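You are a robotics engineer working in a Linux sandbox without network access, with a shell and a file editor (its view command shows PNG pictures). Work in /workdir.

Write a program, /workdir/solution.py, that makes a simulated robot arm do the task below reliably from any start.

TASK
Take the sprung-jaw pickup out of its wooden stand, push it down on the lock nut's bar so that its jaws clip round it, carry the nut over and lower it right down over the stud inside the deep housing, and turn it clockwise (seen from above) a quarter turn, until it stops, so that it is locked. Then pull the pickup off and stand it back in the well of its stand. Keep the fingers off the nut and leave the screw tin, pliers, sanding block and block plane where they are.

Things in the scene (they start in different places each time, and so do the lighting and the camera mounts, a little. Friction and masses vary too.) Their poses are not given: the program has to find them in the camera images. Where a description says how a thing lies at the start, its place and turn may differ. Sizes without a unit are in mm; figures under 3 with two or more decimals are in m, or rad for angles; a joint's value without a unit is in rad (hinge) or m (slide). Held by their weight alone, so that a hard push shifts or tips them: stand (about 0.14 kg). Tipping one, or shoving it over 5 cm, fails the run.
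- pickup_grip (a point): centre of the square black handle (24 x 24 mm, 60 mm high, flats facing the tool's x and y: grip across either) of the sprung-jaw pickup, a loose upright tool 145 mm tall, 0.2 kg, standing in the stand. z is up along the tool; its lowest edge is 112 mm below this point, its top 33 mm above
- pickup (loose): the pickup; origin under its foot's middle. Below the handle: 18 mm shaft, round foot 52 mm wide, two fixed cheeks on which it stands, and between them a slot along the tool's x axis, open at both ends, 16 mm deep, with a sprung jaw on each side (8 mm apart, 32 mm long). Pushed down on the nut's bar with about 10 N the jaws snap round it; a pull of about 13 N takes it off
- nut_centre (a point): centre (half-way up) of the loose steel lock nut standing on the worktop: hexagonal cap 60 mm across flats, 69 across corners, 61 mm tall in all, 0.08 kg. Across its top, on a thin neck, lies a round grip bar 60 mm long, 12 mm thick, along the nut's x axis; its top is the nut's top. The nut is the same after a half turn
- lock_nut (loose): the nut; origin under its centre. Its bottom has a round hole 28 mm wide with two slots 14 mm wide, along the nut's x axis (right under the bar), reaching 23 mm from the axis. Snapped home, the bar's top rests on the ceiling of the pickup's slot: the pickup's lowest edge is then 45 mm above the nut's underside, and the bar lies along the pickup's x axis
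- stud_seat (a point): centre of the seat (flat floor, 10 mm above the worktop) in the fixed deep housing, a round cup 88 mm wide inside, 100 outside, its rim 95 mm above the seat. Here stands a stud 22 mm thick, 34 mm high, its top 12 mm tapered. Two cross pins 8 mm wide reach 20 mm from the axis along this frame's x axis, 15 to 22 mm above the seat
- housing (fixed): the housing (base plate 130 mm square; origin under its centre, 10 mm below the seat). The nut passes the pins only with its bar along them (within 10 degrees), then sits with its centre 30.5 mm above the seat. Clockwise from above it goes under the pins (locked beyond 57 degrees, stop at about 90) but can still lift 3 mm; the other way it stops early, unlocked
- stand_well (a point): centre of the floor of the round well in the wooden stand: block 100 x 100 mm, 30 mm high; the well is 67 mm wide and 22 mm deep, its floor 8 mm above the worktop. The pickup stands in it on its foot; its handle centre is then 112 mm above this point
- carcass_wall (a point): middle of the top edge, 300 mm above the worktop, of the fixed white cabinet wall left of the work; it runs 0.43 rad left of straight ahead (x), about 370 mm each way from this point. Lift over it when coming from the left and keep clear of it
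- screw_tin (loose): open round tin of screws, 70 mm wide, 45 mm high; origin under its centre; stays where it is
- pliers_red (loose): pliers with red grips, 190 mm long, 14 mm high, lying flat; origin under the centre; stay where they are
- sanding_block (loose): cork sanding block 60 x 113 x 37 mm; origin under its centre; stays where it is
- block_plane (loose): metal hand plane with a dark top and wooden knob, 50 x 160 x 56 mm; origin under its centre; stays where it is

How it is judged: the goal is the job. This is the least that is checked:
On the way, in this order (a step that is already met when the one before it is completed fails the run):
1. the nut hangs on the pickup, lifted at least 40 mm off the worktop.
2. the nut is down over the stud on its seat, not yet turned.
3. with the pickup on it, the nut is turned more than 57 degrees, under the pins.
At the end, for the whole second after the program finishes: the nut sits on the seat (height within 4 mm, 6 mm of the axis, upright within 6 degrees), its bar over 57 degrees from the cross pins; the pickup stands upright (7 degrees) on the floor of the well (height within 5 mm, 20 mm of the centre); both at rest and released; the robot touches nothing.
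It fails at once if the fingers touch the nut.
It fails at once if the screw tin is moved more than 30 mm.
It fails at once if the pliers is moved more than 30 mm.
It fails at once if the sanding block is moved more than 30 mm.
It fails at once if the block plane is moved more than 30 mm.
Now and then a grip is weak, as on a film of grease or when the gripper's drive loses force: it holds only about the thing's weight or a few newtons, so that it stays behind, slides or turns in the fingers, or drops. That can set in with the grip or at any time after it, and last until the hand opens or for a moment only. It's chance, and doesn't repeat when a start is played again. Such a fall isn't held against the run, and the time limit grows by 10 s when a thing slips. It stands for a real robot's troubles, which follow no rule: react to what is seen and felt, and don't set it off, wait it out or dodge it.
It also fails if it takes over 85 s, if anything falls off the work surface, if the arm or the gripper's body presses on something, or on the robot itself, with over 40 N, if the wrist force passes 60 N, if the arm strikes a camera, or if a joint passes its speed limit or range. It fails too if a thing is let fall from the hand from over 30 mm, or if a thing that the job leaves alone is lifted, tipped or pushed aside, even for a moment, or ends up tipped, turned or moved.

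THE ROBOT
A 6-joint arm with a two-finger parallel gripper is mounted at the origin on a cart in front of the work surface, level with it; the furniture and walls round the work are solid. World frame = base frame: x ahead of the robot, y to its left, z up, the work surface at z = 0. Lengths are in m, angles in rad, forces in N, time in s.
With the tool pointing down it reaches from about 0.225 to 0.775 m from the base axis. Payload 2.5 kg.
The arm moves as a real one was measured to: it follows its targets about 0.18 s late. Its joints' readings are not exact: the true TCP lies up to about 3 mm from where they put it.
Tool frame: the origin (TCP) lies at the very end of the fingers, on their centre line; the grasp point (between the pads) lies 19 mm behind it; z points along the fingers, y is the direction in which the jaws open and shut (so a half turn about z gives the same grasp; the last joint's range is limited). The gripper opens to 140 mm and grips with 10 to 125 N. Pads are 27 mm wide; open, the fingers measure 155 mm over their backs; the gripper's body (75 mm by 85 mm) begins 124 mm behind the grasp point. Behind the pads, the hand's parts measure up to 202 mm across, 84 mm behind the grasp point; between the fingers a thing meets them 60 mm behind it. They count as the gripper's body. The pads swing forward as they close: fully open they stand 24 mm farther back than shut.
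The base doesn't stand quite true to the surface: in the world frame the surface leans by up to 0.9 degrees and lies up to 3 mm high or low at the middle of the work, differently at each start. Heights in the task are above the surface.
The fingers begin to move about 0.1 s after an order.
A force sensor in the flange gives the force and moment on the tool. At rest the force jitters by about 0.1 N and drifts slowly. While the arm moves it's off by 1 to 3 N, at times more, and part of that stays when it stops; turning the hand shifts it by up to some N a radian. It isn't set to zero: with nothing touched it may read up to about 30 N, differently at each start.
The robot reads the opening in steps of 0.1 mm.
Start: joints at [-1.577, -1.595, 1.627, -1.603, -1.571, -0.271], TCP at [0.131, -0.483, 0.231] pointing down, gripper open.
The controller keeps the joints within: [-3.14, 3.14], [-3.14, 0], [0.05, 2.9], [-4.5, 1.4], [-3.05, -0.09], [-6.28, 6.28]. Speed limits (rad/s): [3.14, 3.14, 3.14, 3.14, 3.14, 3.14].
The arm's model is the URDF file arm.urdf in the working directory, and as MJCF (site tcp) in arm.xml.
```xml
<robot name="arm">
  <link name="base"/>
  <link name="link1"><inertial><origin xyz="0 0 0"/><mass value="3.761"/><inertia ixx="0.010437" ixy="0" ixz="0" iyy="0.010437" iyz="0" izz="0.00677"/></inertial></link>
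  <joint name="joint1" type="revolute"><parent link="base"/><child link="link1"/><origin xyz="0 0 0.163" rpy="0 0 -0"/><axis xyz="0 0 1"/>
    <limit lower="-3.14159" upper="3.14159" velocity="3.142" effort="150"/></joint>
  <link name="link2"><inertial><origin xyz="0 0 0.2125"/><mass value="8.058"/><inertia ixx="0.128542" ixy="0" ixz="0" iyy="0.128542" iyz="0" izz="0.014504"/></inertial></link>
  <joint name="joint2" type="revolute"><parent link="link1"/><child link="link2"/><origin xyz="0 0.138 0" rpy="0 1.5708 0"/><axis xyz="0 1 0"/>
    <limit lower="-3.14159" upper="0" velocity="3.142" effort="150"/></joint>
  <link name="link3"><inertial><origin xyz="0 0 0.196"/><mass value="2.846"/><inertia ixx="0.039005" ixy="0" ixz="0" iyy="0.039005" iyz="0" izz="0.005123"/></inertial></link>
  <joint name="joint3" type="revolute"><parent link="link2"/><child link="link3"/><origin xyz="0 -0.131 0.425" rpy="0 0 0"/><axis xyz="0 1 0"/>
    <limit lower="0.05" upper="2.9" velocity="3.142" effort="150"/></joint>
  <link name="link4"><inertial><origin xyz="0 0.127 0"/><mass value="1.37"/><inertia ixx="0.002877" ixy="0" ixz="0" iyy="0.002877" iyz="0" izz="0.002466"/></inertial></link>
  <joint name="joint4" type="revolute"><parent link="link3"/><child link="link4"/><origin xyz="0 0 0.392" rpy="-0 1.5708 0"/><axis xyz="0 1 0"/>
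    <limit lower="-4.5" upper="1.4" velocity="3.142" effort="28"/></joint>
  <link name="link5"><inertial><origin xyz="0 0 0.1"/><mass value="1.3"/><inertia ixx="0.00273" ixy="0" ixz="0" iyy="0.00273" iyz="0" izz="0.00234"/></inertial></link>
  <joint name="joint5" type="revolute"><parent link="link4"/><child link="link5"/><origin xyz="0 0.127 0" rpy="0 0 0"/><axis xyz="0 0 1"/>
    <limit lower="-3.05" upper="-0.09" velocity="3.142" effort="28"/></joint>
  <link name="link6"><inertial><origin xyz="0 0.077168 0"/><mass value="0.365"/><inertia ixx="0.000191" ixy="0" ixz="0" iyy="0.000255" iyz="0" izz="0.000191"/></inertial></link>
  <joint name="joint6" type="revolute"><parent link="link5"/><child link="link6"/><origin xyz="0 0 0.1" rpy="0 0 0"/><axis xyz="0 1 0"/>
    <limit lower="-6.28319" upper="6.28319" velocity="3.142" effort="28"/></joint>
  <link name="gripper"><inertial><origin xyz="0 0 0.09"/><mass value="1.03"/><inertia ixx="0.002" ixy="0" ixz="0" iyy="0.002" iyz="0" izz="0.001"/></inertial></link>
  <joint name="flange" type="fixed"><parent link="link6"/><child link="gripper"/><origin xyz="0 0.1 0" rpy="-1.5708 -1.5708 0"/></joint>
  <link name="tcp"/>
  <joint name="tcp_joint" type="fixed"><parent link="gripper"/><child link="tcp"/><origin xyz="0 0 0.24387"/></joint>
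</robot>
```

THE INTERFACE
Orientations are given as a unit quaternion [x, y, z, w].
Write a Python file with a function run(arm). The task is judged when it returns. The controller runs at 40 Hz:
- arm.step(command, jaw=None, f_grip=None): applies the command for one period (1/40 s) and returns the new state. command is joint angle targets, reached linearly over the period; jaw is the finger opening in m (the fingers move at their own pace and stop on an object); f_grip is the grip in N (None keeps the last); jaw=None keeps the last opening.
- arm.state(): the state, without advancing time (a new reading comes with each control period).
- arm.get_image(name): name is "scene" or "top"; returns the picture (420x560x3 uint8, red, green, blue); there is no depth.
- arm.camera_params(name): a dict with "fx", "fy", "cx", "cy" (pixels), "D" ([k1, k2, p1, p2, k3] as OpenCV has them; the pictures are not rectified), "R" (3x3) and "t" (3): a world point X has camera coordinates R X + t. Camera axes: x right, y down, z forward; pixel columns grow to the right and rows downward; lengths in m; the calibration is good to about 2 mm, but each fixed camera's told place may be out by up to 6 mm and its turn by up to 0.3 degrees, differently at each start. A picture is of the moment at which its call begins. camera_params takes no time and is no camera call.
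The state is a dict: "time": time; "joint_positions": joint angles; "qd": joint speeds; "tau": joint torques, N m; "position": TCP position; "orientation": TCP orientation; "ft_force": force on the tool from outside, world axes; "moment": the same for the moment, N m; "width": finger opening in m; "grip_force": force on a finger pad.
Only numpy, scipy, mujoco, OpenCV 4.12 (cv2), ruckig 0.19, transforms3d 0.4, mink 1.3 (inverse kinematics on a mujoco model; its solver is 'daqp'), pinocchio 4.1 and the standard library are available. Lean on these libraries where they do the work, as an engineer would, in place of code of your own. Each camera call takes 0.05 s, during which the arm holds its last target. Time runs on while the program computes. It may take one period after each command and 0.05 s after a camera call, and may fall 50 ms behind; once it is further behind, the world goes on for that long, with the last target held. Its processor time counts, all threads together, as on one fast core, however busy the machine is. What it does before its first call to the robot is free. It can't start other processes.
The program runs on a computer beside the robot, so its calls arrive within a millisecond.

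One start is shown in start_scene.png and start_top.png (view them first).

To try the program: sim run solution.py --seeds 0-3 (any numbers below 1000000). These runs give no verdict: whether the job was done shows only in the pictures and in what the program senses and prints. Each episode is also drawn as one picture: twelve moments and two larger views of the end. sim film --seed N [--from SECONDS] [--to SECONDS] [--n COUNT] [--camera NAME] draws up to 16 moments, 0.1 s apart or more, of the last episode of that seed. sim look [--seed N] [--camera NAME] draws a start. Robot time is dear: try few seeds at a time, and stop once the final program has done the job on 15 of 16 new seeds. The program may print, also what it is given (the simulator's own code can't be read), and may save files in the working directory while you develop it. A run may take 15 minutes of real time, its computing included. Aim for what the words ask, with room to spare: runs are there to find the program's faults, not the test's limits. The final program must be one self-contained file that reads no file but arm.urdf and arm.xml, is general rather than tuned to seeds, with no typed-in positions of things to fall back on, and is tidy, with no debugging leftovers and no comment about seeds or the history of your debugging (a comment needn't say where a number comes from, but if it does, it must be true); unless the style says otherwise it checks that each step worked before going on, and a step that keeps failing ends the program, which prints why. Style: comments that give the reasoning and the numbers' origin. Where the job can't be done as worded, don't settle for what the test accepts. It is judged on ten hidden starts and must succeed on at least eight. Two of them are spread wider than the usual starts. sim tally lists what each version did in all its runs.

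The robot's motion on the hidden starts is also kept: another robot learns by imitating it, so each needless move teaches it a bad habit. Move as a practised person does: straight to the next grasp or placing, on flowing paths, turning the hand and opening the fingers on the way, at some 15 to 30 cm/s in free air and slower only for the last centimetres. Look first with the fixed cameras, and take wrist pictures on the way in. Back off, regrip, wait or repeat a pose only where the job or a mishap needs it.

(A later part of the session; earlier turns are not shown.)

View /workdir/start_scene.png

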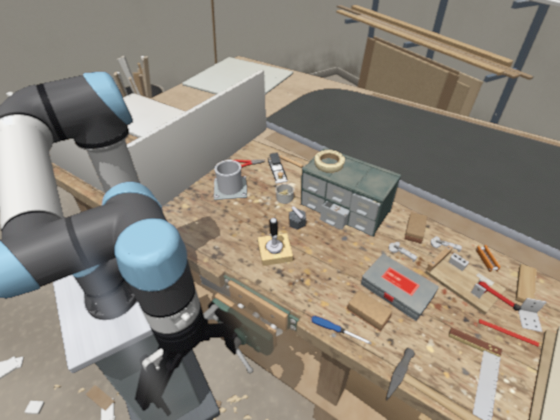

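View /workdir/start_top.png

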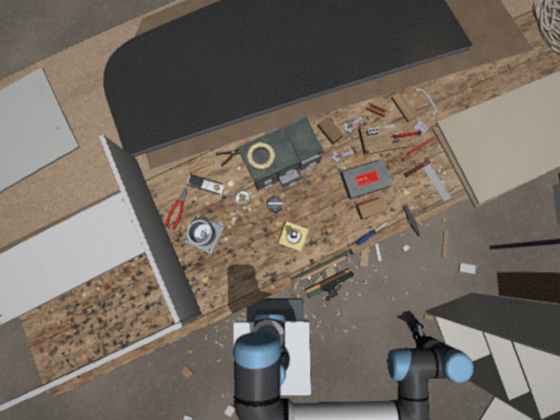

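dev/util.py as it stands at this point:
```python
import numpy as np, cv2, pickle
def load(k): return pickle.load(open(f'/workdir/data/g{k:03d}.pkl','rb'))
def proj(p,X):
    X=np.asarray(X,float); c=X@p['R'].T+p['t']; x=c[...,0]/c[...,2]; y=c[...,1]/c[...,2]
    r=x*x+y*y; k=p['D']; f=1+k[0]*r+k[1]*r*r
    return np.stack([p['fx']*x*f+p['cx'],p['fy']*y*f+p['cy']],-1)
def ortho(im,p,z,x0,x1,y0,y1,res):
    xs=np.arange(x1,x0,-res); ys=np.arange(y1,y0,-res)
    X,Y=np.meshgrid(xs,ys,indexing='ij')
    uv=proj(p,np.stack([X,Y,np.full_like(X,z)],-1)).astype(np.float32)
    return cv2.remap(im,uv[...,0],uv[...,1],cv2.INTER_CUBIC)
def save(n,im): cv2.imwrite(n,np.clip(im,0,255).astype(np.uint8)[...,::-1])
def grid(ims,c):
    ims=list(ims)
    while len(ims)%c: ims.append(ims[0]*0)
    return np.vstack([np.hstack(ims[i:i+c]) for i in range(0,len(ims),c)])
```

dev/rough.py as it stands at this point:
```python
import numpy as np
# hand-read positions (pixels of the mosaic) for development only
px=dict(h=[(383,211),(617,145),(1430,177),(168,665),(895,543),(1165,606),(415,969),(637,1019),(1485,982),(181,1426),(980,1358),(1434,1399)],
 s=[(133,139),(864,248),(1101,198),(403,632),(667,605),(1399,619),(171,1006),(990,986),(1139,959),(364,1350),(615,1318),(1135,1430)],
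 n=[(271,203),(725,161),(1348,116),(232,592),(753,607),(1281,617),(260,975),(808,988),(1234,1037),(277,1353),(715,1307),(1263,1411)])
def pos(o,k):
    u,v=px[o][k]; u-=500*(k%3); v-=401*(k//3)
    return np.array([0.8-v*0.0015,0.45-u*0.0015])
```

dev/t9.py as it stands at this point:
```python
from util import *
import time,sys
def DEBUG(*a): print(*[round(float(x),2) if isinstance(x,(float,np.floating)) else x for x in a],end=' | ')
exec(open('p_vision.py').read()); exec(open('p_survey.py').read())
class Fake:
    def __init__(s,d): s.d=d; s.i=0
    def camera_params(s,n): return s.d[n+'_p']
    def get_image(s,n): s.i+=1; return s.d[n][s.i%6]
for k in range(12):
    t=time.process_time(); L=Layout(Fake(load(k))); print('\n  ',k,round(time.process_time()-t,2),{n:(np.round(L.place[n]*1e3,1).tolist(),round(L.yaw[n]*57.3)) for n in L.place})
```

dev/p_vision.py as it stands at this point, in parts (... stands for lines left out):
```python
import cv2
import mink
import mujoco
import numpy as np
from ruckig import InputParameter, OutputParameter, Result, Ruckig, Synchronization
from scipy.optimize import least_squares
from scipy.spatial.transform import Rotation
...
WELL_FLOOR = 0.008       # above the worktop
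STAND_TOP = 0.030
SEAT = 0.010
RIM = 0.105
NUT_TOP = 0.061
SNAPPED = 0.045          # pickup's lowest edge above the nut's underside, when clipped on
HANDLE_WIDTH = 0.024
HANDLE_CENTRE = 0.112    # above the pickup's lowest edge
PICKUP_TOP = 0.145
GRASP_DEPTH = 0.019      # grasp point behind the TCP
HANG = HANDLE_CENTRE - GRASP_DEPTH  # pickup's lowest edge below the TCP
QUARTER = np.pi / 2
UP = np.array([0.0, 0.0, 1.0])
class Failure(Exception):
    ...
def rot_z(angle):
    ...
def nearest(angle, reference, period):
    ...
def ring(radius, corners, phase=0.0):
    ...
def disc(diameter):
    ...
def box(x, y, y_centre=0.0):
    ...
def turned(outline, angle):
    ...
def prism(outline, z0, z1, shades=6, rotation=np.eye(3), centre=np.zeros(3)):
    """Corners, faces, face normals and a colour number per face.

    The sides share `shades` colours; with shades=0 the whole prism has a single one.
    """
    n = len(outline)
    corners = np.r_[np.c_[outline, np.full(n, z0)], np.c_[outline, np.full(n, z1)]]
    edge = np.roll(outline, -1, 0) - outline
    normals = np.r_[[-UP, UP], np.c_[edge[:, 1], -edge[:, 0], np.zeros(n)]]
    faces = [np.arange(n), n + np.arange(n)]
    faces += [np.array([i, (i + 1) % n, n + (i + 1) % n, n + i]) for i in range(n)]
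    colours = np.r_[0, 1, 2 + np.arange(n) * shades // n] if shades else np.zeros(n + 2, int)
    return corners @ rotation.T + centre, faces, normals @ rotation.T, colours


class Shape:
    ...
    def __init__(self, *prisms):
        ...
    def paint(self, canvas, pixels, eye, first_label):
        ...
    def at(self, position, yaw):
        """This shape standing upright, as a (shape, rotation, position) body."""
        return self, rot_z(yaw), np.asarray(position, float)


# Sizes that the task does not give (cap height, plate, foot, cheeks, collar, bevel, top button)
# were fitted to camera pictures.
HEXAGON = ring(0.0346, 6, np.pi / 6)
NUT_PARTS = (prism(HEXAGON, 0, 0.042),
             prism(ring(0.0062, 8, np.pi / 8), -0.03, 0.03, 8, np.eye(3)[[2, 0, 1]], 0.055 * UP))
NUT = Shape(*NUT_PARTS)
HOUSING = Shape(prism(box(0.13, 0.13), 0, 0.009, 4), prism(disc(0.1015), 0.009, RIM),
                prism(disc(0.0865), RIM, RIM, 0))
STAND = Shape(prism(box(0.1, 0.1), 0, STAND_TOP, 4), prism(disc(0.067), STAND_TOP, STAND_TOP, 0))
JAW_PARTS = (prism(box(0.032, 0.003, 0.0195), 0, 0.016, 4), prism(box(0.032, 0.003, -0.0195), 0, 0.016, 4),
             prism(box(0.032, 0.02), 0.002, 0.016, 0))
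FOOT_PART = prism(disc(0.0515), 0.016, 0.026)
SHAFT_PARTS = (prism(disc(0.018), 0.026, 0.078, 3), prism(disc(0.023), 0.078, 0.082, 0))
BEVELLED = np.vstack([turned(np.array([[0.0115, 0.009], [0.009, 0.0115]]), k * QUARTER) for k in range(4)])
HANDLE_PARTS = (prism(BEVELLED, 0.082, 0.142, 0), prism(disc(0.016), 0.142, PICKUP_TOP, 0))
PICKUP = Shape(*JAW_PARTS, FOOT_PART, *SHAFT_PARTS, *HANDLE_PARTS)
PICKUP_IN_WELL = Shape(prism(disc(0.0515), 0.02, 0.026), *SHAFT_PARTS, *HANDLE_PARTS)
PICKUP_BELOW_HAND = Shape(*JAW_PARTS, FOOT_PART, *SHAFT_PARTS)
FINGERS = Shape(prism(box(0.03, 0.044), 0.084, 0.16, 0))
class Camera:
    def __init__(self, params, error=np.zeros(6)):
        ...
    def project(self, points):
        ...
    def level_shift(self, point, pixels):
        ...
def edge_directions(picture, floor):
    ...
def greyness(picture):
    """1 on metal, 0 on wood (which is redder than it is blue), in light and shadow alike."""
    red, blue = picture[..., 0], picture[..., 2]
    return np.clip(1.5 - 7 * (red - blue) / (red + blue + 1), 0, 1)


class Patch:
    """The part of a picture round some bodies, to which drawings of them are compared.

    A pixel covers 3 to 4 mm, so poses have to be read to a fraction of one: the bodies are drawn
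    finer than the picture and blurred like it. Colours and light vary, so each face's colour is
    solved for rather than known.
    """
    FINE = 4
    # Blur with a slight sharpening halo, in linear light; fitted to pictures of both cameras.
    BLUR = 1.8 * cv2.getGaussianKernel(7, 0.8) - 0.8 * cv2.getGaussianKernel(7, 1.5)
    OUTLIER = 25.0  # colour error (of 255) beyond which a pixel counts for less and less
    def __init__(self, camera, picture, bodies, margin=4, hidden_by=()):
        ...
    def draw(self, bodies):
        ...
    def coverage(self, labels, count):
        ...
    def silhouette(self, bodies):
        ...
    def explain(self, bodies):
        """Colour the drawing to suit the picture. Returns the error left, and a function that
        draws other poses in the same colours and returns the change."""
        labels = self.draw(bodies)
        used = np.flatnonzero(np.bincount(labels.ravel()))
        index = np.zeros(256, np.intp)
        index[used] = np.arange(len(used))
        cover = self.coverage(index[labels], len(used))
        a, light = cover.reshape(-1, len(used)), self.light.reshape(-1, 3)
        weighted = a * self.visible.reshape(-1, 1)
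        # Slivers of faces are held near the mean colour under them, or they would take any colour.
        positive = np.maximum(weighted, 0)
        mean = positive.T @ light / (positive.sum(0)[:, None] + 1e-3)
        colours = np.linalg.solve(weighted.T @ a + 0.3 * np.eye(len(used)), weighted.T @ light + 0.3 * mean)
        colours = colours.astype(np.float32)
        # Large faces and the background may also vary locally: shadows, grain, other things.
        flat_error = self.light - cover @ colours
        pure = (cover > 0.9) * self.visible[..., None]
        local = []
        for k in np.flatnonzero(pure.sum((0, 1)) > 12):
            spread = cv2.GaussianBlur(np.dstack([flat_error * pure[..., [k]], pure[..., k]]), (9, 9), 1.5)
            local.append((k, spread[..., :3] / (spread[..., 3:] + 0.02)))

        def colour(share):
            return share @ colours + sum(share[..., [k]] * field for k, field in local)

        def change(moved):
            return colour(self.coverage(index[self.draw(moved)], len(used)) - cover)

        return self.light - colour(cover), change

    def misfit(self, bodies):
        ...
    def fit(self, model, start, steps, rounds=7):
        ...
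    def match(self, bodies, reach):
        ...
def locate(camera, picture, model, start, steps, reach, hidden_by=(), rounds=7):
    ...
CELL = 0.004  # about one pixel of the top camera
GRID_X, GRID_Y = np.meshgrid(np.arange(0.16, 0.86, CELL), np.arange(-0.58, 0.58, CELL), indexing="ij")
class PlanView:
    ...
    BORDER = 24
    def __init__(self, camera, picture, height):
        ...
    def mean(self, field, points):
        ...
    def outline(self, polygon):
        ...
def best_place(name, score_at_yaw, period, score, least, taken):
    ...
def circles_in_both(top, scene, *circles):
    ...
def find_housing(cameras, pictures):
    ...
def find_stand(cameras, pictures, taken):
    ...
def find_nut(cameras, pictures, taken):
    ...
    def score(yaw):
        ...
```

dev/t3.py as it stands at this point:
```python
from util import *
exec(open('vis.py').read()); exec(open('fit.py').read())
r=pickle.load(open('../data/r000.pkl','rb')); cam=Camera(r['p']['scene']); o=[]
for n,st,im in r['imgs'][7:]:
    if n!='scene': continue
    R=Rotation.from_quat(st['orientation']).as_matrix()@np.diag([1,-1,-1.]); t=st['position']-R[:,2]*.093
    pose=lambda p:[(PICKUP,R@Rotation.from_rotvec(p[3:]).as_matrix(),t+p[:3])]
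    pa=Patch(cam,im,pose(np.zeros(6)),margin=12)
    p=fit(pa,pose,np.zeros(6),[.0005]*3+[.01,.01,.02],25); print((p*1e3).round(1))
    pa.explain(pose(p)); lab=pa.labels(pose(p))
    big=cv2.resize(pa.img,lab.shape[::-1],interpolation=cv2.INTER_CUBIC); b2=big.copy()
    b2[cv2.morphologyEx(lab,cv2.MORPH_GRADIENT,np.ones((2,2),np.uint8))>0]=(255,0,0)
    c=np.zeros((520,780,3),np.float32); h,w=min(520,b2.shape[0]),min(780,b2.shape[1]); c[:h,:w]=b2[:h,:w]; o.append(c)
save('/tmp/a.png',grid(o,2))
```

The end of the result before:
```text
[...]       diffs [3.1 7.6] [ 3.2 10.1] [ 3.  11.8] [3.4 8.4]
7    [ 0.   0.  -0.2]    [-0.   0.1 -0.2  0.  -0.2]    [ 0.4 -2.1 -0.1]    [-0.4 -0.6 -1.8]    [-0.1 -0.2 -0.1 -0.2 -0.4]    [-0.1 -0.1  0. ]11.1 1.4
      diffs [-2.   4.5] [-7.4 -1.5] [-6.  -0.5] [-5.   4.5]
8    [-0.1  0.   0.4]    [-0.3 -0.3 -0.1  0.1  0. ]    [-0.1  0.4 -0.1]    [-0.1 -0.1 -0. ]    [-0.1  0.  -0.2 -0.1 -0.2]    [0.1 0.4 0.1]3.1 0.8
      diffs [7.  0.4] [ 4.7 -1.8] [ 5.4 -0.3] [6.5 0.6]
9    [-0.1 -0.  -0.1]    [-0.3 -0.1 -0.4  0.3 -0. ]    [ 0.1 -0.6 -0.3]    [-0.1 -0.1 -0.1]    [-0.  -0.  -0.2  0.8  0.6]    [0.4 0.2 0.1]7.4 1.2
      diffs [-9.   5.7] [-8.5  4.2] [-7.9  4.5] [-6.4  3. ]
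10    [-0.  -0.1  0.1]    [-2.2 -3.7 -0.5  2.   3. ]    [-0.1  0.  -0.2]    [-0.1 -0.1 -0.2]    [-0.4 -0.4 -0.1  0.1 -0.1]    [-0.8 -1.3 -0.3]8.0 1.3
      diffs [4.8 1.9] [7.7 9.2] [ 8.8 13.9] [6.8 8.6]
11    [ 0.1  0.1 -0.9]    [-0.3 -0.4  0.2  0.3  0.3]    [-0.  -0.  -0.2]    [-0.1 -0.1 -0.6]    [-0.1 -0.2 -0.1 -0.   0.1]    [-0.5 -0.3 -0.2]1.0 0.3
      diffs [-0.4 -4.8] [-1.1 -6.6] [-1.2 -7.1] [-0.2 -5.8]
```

```bash
cd /workdir/dev; export OPENBLAS_NUM_THREADS=1; cat > t11.py <<'E'
from util import *
import time,sys
from multiprocessing import Pool
class Fake:
    def __init__(s,d): s.d=d; s.i=0
    def camera_params(s,n): return s.d[n+'_p']
    def get_image(s,n): s.i+=1; return s.d[n][s.i%6]
D=[load(k) for k in range(12)]
src=open('p_vision.py').read()+open('p_survey.py').read()
R=dict(
 n1=[("prism(HEXAGON, 0, 0.042)","prism(HEXAGON, 0, 0.042, 1)")],
 er=[("pure = (cover > 0.9) * self.visible[..., None]","pure = cv2.erode((cover > 0.7).astype(np.uint8), np.ones((3,3),np.uint8)).reshape(cover.shape) * self.visible[..., None]")],
 er2=[("pure = (cover > 0.9) * self.visible[..., None]","pure = cv2.erode((cover > 0.9).astype(np.uint8), np.ones((3,3),np.uint8)).reshape(cover.shape) * self.visible[..., None]")],
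 g15=[("** 2.2","** 1.6")], o12=[("OUTLIER = 25.0","OUTLIER = 12.0")], o50=[("OUTLIER = 25.0","OUTLIER = 50.0")],
 s25=[("(9, 9), 1.5","(13, 13), 2.5")], r3=[("0.3 * np.eye(len(used))","2 * np.eye(len(used))"),("0.3 * mean","2 * mean")],
 r0=[("0.3 * np.eye(len(used))",".03 * np.eye(len(used))"),("0.3 * mean",".03 * mean")],
 all1=[("shades // n] if","0] if")], bar=[("-0.03, 0.03, 8,","-0.03, 0.03, 4,")],
 ss6=[("FINE = 4","FINE = 6")],
)
def ev(names):
    s=src
    for n in names.split():
        for a,b in R[n]: assert a in s,a; s=s.replace(a,b)
    out=[];g={'DEBUG':lambda *a: out.append(a[1]) if a[0]=='adjust' else None}; exec(s,g)
    of=g['Patch'].fit; dr=[]
    def f(self,model,start,steps,rounds=7):
        p=of(self,model,start,steps,rounds); q=of(self,model,p,steps,10); dr.append(np.hypot(*(q-p)[:2])*1e3); return q
    g['Patch'].fit=f
    for d in D: g['Layout'](Fake(d))
    return f'{names:18s} cost {np.mean(out):.1f} max {max(out):.1f} drift {np.sqrt((np.array(dr).reshape(-1,6)**2).mean(0)).round(2)}'
if __name__=='__main__':
    for r in Pool(4).imap(ev,sys.argv[1:]): print(r,flush=True)
E
python3 t11.py "" n1 er er2 g15 o12 o50 s25 r3 r0 all1 "n1 er" "n1 er s25" "all1 er s25" "n1 er g15" "all1 er r0"
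```

```text
                   cost 6.3 max 13.8 drift [0.12 1.29 1.04 0.29 0.22 0.77]
n1                 cost 6.0 max 13.5 drift [0.12 1.29 0.91 0.29 0.22 0.84]
er                 cost 7.3 max 13.6 drift [0.11 0.45 1.38 0.32 0.26 0.82]
er2                cost 8.5 max 25.1 drift [0.13 0.55 1.19 0.34 0.24 0.86]
g15                cost 5.9 max 12.3 drift [0.12 1.38 0.98 0.32 0.23 0.77]
o12                cost 7.3 max 18.6 drift [0.24 1.43 0.93 0.43 0.5  0.76]
o50                cost 6.3 max 11.8 drift [0.13 0.69 1.21 0.26 0.21 0.79]
s25                cost 6.2 max 13.2 drift [0.15 1.02 1.11 0.27 0.22 0.77]
r3                 cost 5.8 max 14.7 drift [0.12 1.26 0.83 0.3  0.18 0.83]
r0                 cost 6.4 max 13.4 drift [0.15 1.55 0.99 0.28 0.26 0.8 ]
all1               cost 7.0 max 32.4 drift [0.11 1.52 0.38 0.34 0.23 0.55]
n1 er              cost 7.2 max 15.2 drift [0.11 0.45 1.11 0.32 0.26 0.82]
n1 er s25          cost 8.2 max 27.0 drift [0.11 0.54 1.12 0.33 0.23 0.85]
all1 er s25        cost 5.6 max 12.0 drift [0.11 0.67 0.44 0.4  0.24 1.5 ]
n1 er g15          cost 6.6 max 12.6 drift [0.11 0.63 0.98 0.34 0.28 0.89]
all1 er r0         cost 5.5 max 10.0 drift [0.14 0.6  0.4  0.37 0.23 0.92]
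```

```bash
cd /workdir/dev; export OPENBLAS_NUM_THREADS=1; sed -i 's/^ ss6=/ b0=[("-0.03, 0.03, 8,","-0.03, 0.03, 0,")], b1=[("-0.03, 0.03, 8,","-0.03, 0.03, 1,")], ss6=/' t11.py; python3 t11.py "n1 b0" "n1 b1" "n1 b0 er" "n1 b1 er" "n1 b1 er r0" "n1 b0 er g15" "n1 b1 er o50"  "n1 b0 er o50 s25" "n1 b1 o50 g15" "b0 er o50" "all1 er o50" "all1 er o50 g15"
```

```text
n1 b0              cost 7.7 max 39.7 drift [0.12 1.29 0.49 0.29 0.22 0.61]
n1 b1              cost 9.1 max 57.6 drift [0.12 1.29 0.38 0.29 0.22 0.32]
n1 b0 er           cost 5.7 max 10.2 drift [0.11 0.45 0.4  0.32 0.26 1.17]
n1 b1 er           cost 5.5 max 10.5 drift [0.11 0.45 0.64 0.32 0.26 1.16]
n1 b1 er r0        cost 5.4 max 9.6 drift [0.14 0.72 0.4  0.34 0.25 1.18]
n1 b0 er g15       cost 5.7 max 9.2 drift [0.11 0.63 0.61 0.34 0.28 0.83]
n1 b1 er o50       cost 5.9 max 11.4 drift [0.18 0.27 0.41 0.37 0.24 1.  ]
n1 b0 er o50 s25   cost 6.3 max 11.6 drift [0.14 0.28 0.43 0.36 0.31 0.92]
n1 b1 o50 g15      cost 10.7 max 69.2 drift [0.1  1.01 0.43 0.32 0.25 0.54]
b0 er o50          cost 6.2 max 12.1 drift [0.18 0.27 0.31 0.37 0.24 1.3 ]
all1 er o50        cost 5.9 max 11.6 drift [0.15 0.27 0.41 0.37 0.32 0.86]
all1 er o50 g15    cost 5.6 max 9.3 drift [0.1  0.26 0.39 0.48 0.28 0.66]
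```

```bash
cd /workdir/dev; python3 - <<'E'
s=open('p_vision.py').read()
s=s.replace("prism(HEXAGON, 0, 0.042)","prism(HEXAGON, 0, 0.042, 1)").replace("-0.03, 0.03, 8,","-0.03, 0.03, 1,").replace("OUTLIER = 25.0","OUTLIER = 40.0")
s=s.replace("pure = (cover > 0.9) * self.visible[..., None]","pure = cv2.erode((cover > 0.7).astype(np.uint8), None).reshape(cover.shape) * self.visible[..., None]")
s=s.replace("rounds=7","rounds=10")
open('p_vision.py','w').write(s)
E
cat > p_hand.py <<'E'


# ---------------------------------------------------------------- moving the hand
DT = 1 / 40
FREE_SPEED = 0.28
FLANGE_TO_TCP = 0.24387   # arm.xml
# Measured on this arm: its 0.18 s of lateness is a dead time followed by a first-order lag,
# and against something hard the force grows by about 15 N per mm of commanded travel.
DEAD_STEPS = 4
LAG = 0.08
STIFFNESS = 15000.0


class Axes:
    """Jerk-limited motion of some coordinates along a straight line; the goal may change on the way."""

    def __init__(self, count):
        self.generator, self.input, self.output = Ruckig(count, DT), InputParameter(count), OutputParameter(count)
        self.input.synchronization = Synchronization.Phase

    def advance(self, state, goal, speed, end_speed=None):
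        """Move `state` (rows: position, speed, acceleration) on by a period. True once at the goal."""
        i = self.input
        i.current_position, i.current_velocity, i.current_acceleration = state.tolist()
        i.target_position, i.target_velocity = list(goal), end_speed or [0.0] * len(goal)
        i.max_velocity, i.max_acceleration, i.max_jerk = speed
        result = self.generator.update(i, self.output)
        state[:] = self.output.new_position, self.output.new_velocity, self.output.new_acceleration
        return result == Result.Finished


class Hand:
    """The gripper, pointing down, commanded as a pose (x, y, yaw, z)."""

    def __init__(self, arm):
        self.arm = arm
        self.state = arm.state()
        model = mujoco.MjModel.from_xml_path("arm.xml")
        self.joints = mink.Configuration(model, np.array(self.state["joint_positions"]))
        self.task = mink.FrameTask("tcp", "site", position_cost=1.0, orientation_cost=0.3, lm_damping=1e-3)
        self.limits = [mink.ConfigurationLimit(model),
                       mink.VelocityLimit(model, {f"joint{k}": 2.4 for k in range(1, 7)})]
        self.motion = np.zeros((4, 3)).T  # commanded pose, speed and acceleration
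        self.motion[0] = *self.state["position"][:2], self.measured_yaw(), self.state["position"][2]
        self.level, self.vertical = Axes(3), Axes(1)
        self.jaw = self.grip = None
        self.wrenches = []
        self.heights = [self.z] * DEAD_STEPS
        self.free_z = self.z  # where the hand would be by now if nothing were in its way

    xy = property(lambda self: self.motion[0, :2].copy())
    yaw = property(lambda self: self.motion[0, 2])
    z = property(lambda self: self.motion[0, 3])
    position = property(lambda self: np.array(self.state["position"]))

    def measured_yaw(self):
        x_axis = Rotation.from_quat(self.state["orientation"]).apply([1, 0, 0])
        return np.arctan2(x_axis[1], x_axis[0])

    def tick(self):
        rotation = mink.SO3.from_matrix(rot_z(self.yaw) @ np.diag([1.0, -1.0, -1.0]))
        self.task.set_target(mink.SE3.from_rotation_and_translation(rotation, np.r_[self.xy, self.z]))
        for _ in range(2):
            self.joints.integrate_inplace(mink.solve_ik(self.joints, [self.task], DT, "daqp", 1e-9, limits=self.limits), DT)
        self.state = self.arm.step(self.joints.q, jaw=self.jaw, f_grip=self.grip)
        self.wrenches = self.wrenches[-40:] + [np.r_[self.state["ft_force"], self.state["moment"]]]
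        self.heights.append(self.z)
        self.free_z += (self.heights.pop(0) - self.free_z) * DT / (LAG + DT) 

    def wait(self, seconds):
        self.motion[1:] = 0
        for _ in range(round(seconds / DT)):
            self.tick()

    def drift(self, velocity):
        """One period at a given velocity; at contact speeds the arm's own lag is smoothing enough."""
        self.motion[0] += np.multiply(velocity, DT)
        self.motion[1], self.motion[2] = velocity, 0
        self.tick()

    def travel(self, xy, yaw, z, over=None, speed=FREE_SPEED, end_speed=0.0, on_the_way=None):
        """Go to a pose in one sweep: rise to the height `over`, cross, and come down, with the corners rounded."""
        over = z if over is None else over
        crossing, start = False, self.motion[0, :3].copy()
        way = np.abs(xy - self.xy) + 1e-4
        share = np.maximum(way / np.linalg.norm(way), 0.2)
        level_limits = [[*(share * speed), 1.6], [*(share * 1.0), 5.0], [*(share * 6.0), 30.0]]
        while True:
            crossing = crossing or self.z > over - 0.045
            left = np.linalg.norm(xy - self.xy) + 0.03 * abs(yaw - self.yaw)
            landing = (crossing and left < 0.02) or over == z
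            there = self.level.advance(self.motion[:, :3], [*xy, yaw] if crossing else start, level_limits)
            down = self.vertical.advance(self.motion[:, 3:], [z if landing else over], [[min(speed, 0.22)], [1.0], [6.0]],
                                         [-end_speed] if landing else None)
            self.tick()
            if on_the_way and on_the_way():
                on_the_way = None
            if landing and down and (there or end_speed):
                return

    def wrench(self, periods=1):
        return np.mean(self.wrenches[-periods:], 0)
E
cat > p_job0.py <<'E'


def run(arm):
    L = Layout(arm)
    h = Hand(arm)
    DEBUG(L.place, L.yaw)
    P, N, H = L.place['pickup'], L.place['nut'], L.place['housing']
    cam = L.cameras['scene']
    h.jaw, h.grip = 0.06, 60
    yaw = L.yaw['pickup']
    zg = P[2] + WELL_FLOOR + HANG
    h.travel(P[:2], yaw, zg, over=P[2] + WELL_FLOOR + PICKUP_TOP + 0.025)
    h.wait(0.2); h.jaw = 0; h.wait(0.4)
    off = np.array([0, 0, -HANG])

    def look(nut=False):
        nonlocal off
        st = arm.state(); pic = arm.get_image('scene'); h.state = st
        tcp, y = h.position, h.measured_yaw()
        foot = tcp + off
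        def model(p):
            b = [PICKUP_BELOW_HAND.at([*p[:2], foot[2]], y)]
            return [NUT.at([*p[:2], foot[2] - SNAPPED], y)] + b if nut else b
        p, s, patch = locate(cam, pic, model, foot[:2], [.001, .001], 4, [FINGERS.at(foot, y)], 6)
        DEBUG('look', st['time'], np.round((p - tcp[:2]) * 1e3, 1), round(y * 57.3), s, 'took', arm.state()['time'] - st['time'])
        off = np.r_[p - tcp[:2], off[2]]

    def press(z_end, force, v):
        w0 = h.wrench(3)
        while h.z > z_end:
            w = h.wrench() - w0
            lat = np.array([-w[4], w[3]]) / 0.35
            lat = lat * max(0, 1 - 0.5 / (np.linalg.norm(lat) + 1e-9))
            h.drift([*np.clip(lat * 0.001, -.01, .01), 0, -v])
            if w[2] > force:
                h.motion[0, 3] = h.free_z; h.wait(.2); return True
        return False

    h.travel(P[:2], yaw, zg + 0.04, speed=.1); look(); h.wait(.4); look()
    ny = nearest(L.yaw['nut'], yaw, np.pi)
    h.travel(N[:2] - off[:2], ny, N[2] + NUT_TOP + 0.012 + HANG, over=N[2] + 0.085 + HANG); look(); h.wait(.4); look()
    h.travel(N[:2] - off[:2], ny, h.z - 0.004); h.wait(.3)
    DEBUG('snap', press(N[2] + SNAPPED + HANG - 0.005, 17, 0.008), (h.position[2] - HANG - SNAPPED - N[2]) * 1e3)
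    arm.get_image('scene')
    h.travel(h.xy, ny, h.z + .05, speed=.1); look(True); h.wait(.4); look(True)
    hy = nearest(L.yaw['housing'], ny, np.pi)
    h.travel(H[:2] - off[:2], hy, H[2] + RIM + 0.012 + SNAPPED + HANG, over=H[2] + RIM + 0.02 + SNAPPED + HANG); look(True); h.wait(.4); look(True)
    h.travel(H[:2] - off[:2], hy, H[2] + SEAT + 0.04 + SNAPPED + HANG, speed=.1); h.wait(.3)
    DEBUG('seat', press(H[2] + SEAT + SNAPPED + HANG - 0.005, 8, 0.012), (h.position[2] - HANG - SNAPPED - SEAT - H[2]) * 1e3)
    arm.get_image('scene')
    h.travel(h.xy, hy, h.position[2] + .0012); h.wait(.3)
    w0 = h.wrench(4)
    while h.yaw > hy - np.radians(100):
        h.drift([0, 0, -0.4 if h.yaw > hy - 1.3 else -.15, 0])
        if h.yaw < hy - 1.2 and h.wrench()[5] - w0[5] > 0.25: break
        if h.yaw > hy - 1.2: w0 = h.wrench(4)
    h.wait(.5); DEBUG('turned', np.degrees(hy - h.yaw)); arm.get_image('scene')
    h.travel(h.xy, h.yaw + .03, h.z)
    z0 = h.z; w0 = h.wrench(4)
    while h.z < z0 + 0.025 and h.wrench()[2] - w0[2] > -30: h.drift([0, 0, 0, .01])
    if h.z < z0 + .025: return
    h.travel(h.xy, h.yaw, H[2] + RIM + 0.02 + HANG); look()
    S = L.place['stand']
    h.travel(S[:2] - off[:2], h.yaw, S[2] + STAND_TOP + .012 + HANG, over=h.z); look()
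    h.travel(S[:2] - off[:2], h.yaw, zg + .005, speed=.1); h.wait(.2)
    DEBUG('well', press(zg - .005, 3, .008), (h.position[2] - zg) * 1e3)
    h.jaw = .06; h.wait(.3); h.travel(h.xy, h.yaw, zg + .09); h.wait(.3); arm.get_image('scene')
E
cat > dbg.py <<'E'
def DEBUG(*a): print(*[round(float(x),3) if isinstance(x,(float,np.floating)) else x for x in a])
E
cat p_vision.py p_survey.py p_hand.py p_job0.py dbg.py rec.py > e2.py; cd ..; sim run dev/e2.py --seeds 1
```

```text
seed 1: ran (35.87 s, 0.47 s of it while the program computed)
  peaks (forces smoothed over 0.04 s; joint_speed as a share of its limit): {'wrist_N': 19.96, 'joint_speed': 0.49}
  printed:
    housing 2.327 1.126
    stand 1.814 1.09
    nut 2.638 2.225
    top scores 0.45 0.746 0.489
    scene scores 0.474 0.493 0.58
    adjust 3.1 [-0.2  0.6 -0.5] 0.5
    pins [3.84 2.55] [1.91 0.57]
    {'housing': array([ 5.90903558e-01,  2.74574725e-01, -2.23534460e-04]), 'stand': array([ 4.33583094e-01, -9.91593025e-02, -1.19536677e-04]), 'pickup': array([ 4.31615633e-01, -9.82540944e-02, -1.21217250e-04]), 'nut': array([ 5.65150686e-01,  1.12489681e-01, -1.52592023e-04])} {'housing': np.float64(-0.1596581452650616), 'stand': np.float64(0.4417059075549743), 'pickup': np.float64(0.2617993877991494), 'nut': np.float64(-0.6368144104837316)}
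    look 4.517 [-1.5  3.3] 15 0.448 took 0.05
    look 4.967 [-1.9  2.3] 15 0.415 took 0.05
    look 6.517 [-0.5  5. ] -36 0.417 took 0.05
    look 6.967 [-2.2  2.8] -36 0.403 took 0.05
    snap True -2.061
    look 12.217 [0.5 6. ] -36 0.426 took 0.05
    look 12.667 [-1.   4.2] -36 0.464 took 0.05
    look 14.192 [1.7 5.4] -10 0.595 took 0.05
    look 14.642 [1.3 5.2] -9 0.632 took 0.05
    seat True 17.77
    turned 100.053
    look 28.742 [ 5.4 19. ] -107 0.257 took 0.05
    look 31.242 [-0.1  5.2] -107 0.426 took 0.05
    well True 0.282
    log 1
seed 1 drawn, picture: /workdir/pics/film_15_1.png
1 run
```

```bash
cd /workdir/dev; python3 plot.py 1 7 28; cat > looks.py <<'E'
import sys
from util import *
r=pickle.load(open(f'/workdir/data/r{int(sys.argv[1]):03d}.pkl','rb')); o=[]
for n,st,im in r['imgs'][4:]:
    if n!='scene': continue
    X=st['position']+[0,0,-.085]; p=r['p'][n]; u,v=proj(p,X); s=(p['R']@X+p['t'])[2]*3.6
    c=cv2.warpAffine(im,np.array([[1/s,0,u-150/s],[0,1/s,v-150/s]]),(300,300),flags=cv2.INTER_LANCZOS4|cv2.WARP_INVERSE_MAP)
    cv2.putText(c,f"{st['time']:.2f}",(3,15),0,.5,(255,255,0)); o.append(c)
save('/tmp/a.png',grid(o,5))
E
python3 looks.py 1
```

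View /tmp/p.png

View /tmp/a.png

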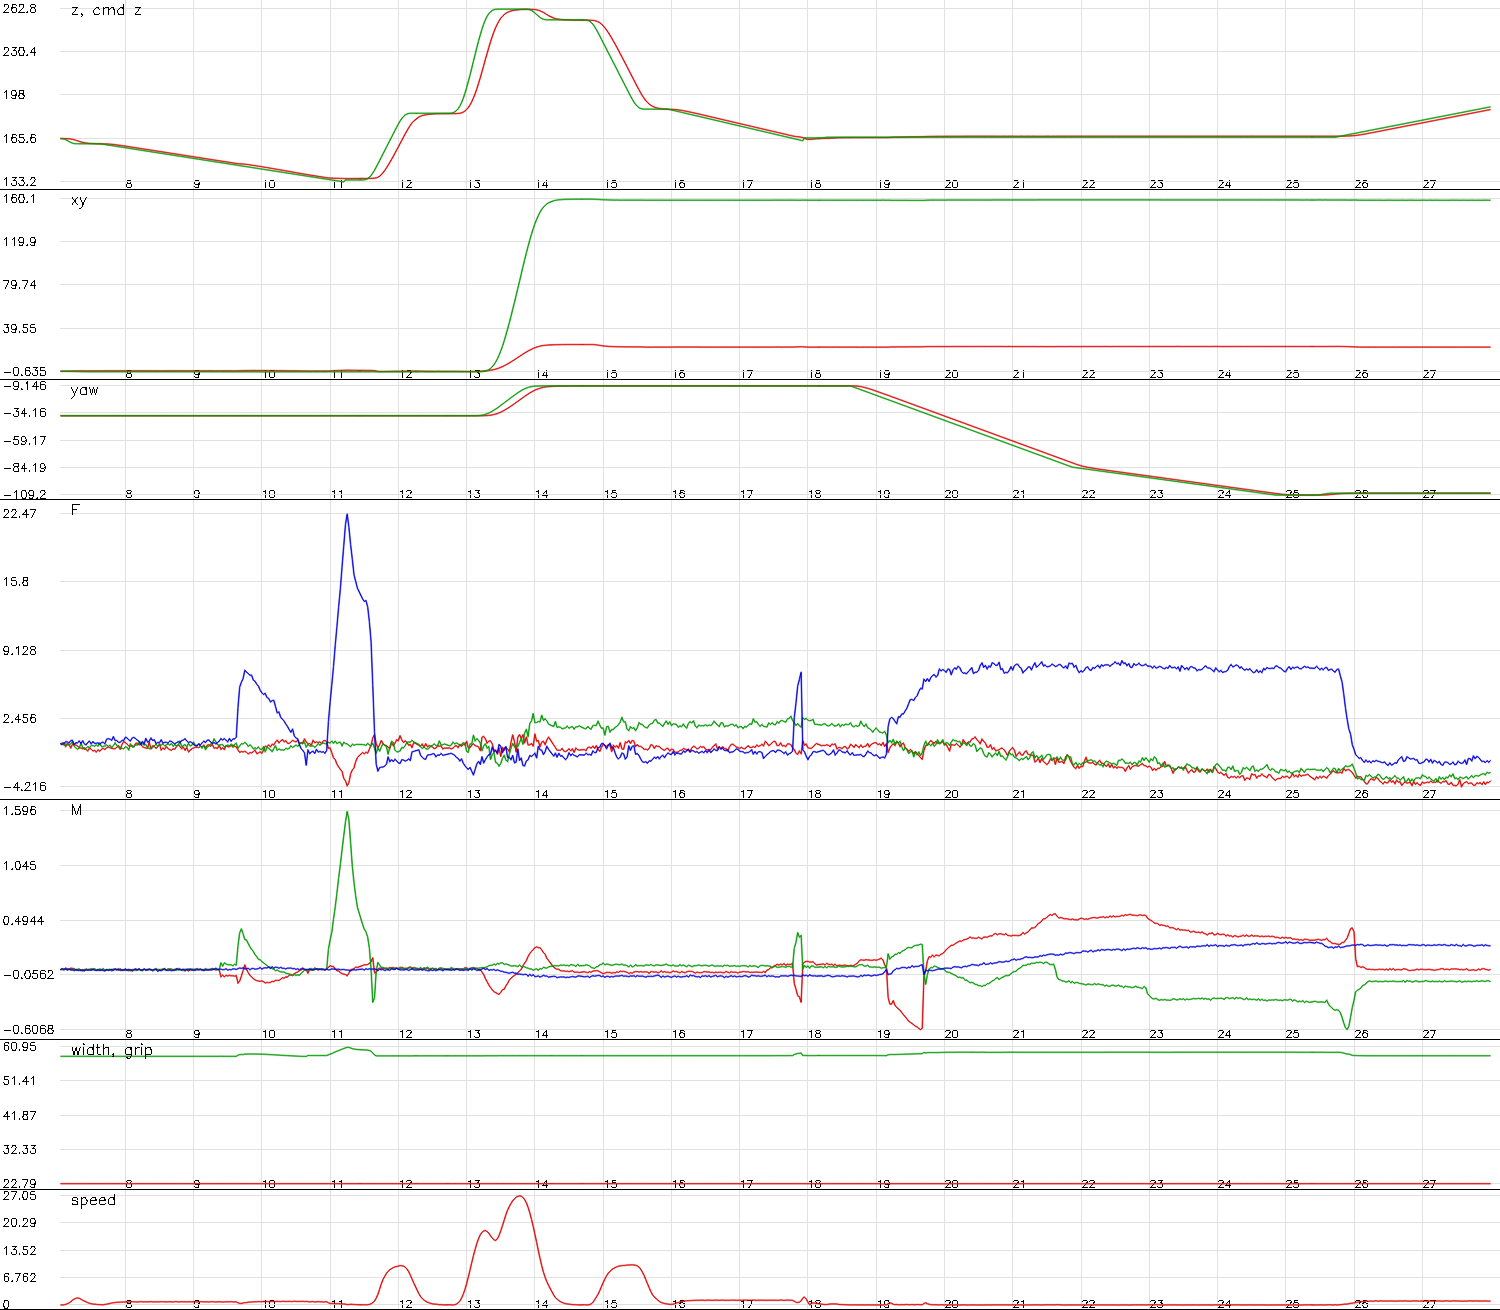

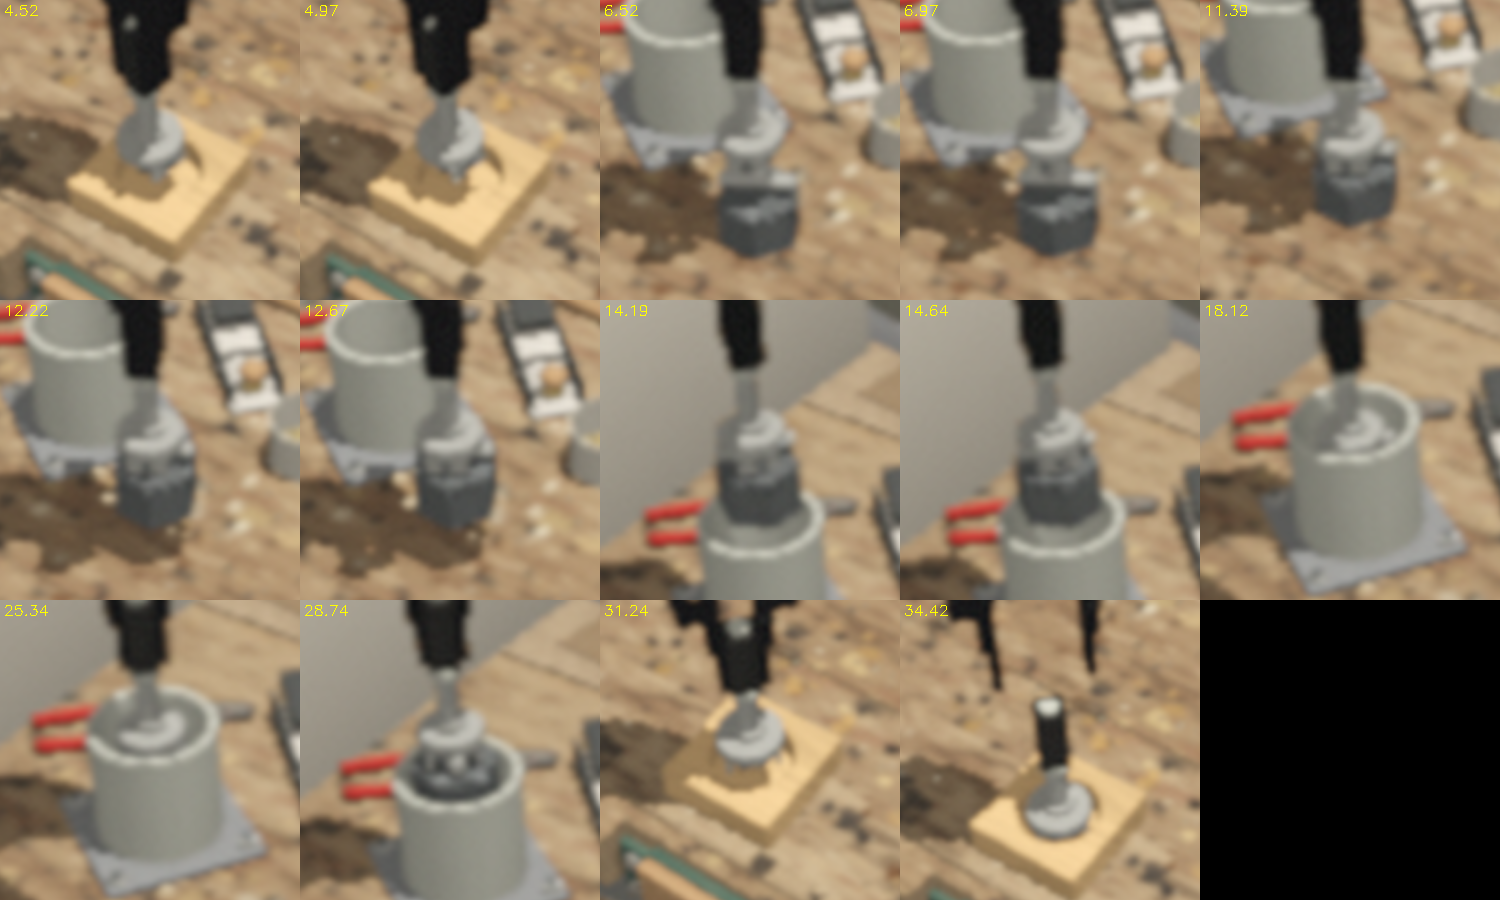

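```bash
cd /workdir/dev; python3 plot.py 1 16.8 21; python3 -c "
from util import *
o=[]
r=pickle.load(open('../data/r001.pkl','rb'))
for im in (np.mean(load(1)['top'],0),):
  o.append(ortho(im.astype(np.float32),r['p']['top'],.03,.535,.635,.225,.325,.0002))
for k in (0,3,10,7,9):
  import rough; d=load(k); x,y=rough.pos('h',k)
  o.append(ortho(np.mean(d['top'],0).astype(np.float32),d['top_p'],.03,x-.05,x+.05,y-.05,y+.05,.0002))
save('/tmp/a.png',grid([a[:500,:500] for a in o],3))"; cd ..; sim film --seed 1 --from 30 --to 35 --n 2 --camera top
```

View /tmp/p.png

View /workdir/pics/film_15_1.png

```text
picture: /workdir/pics/part_0_1.png
```

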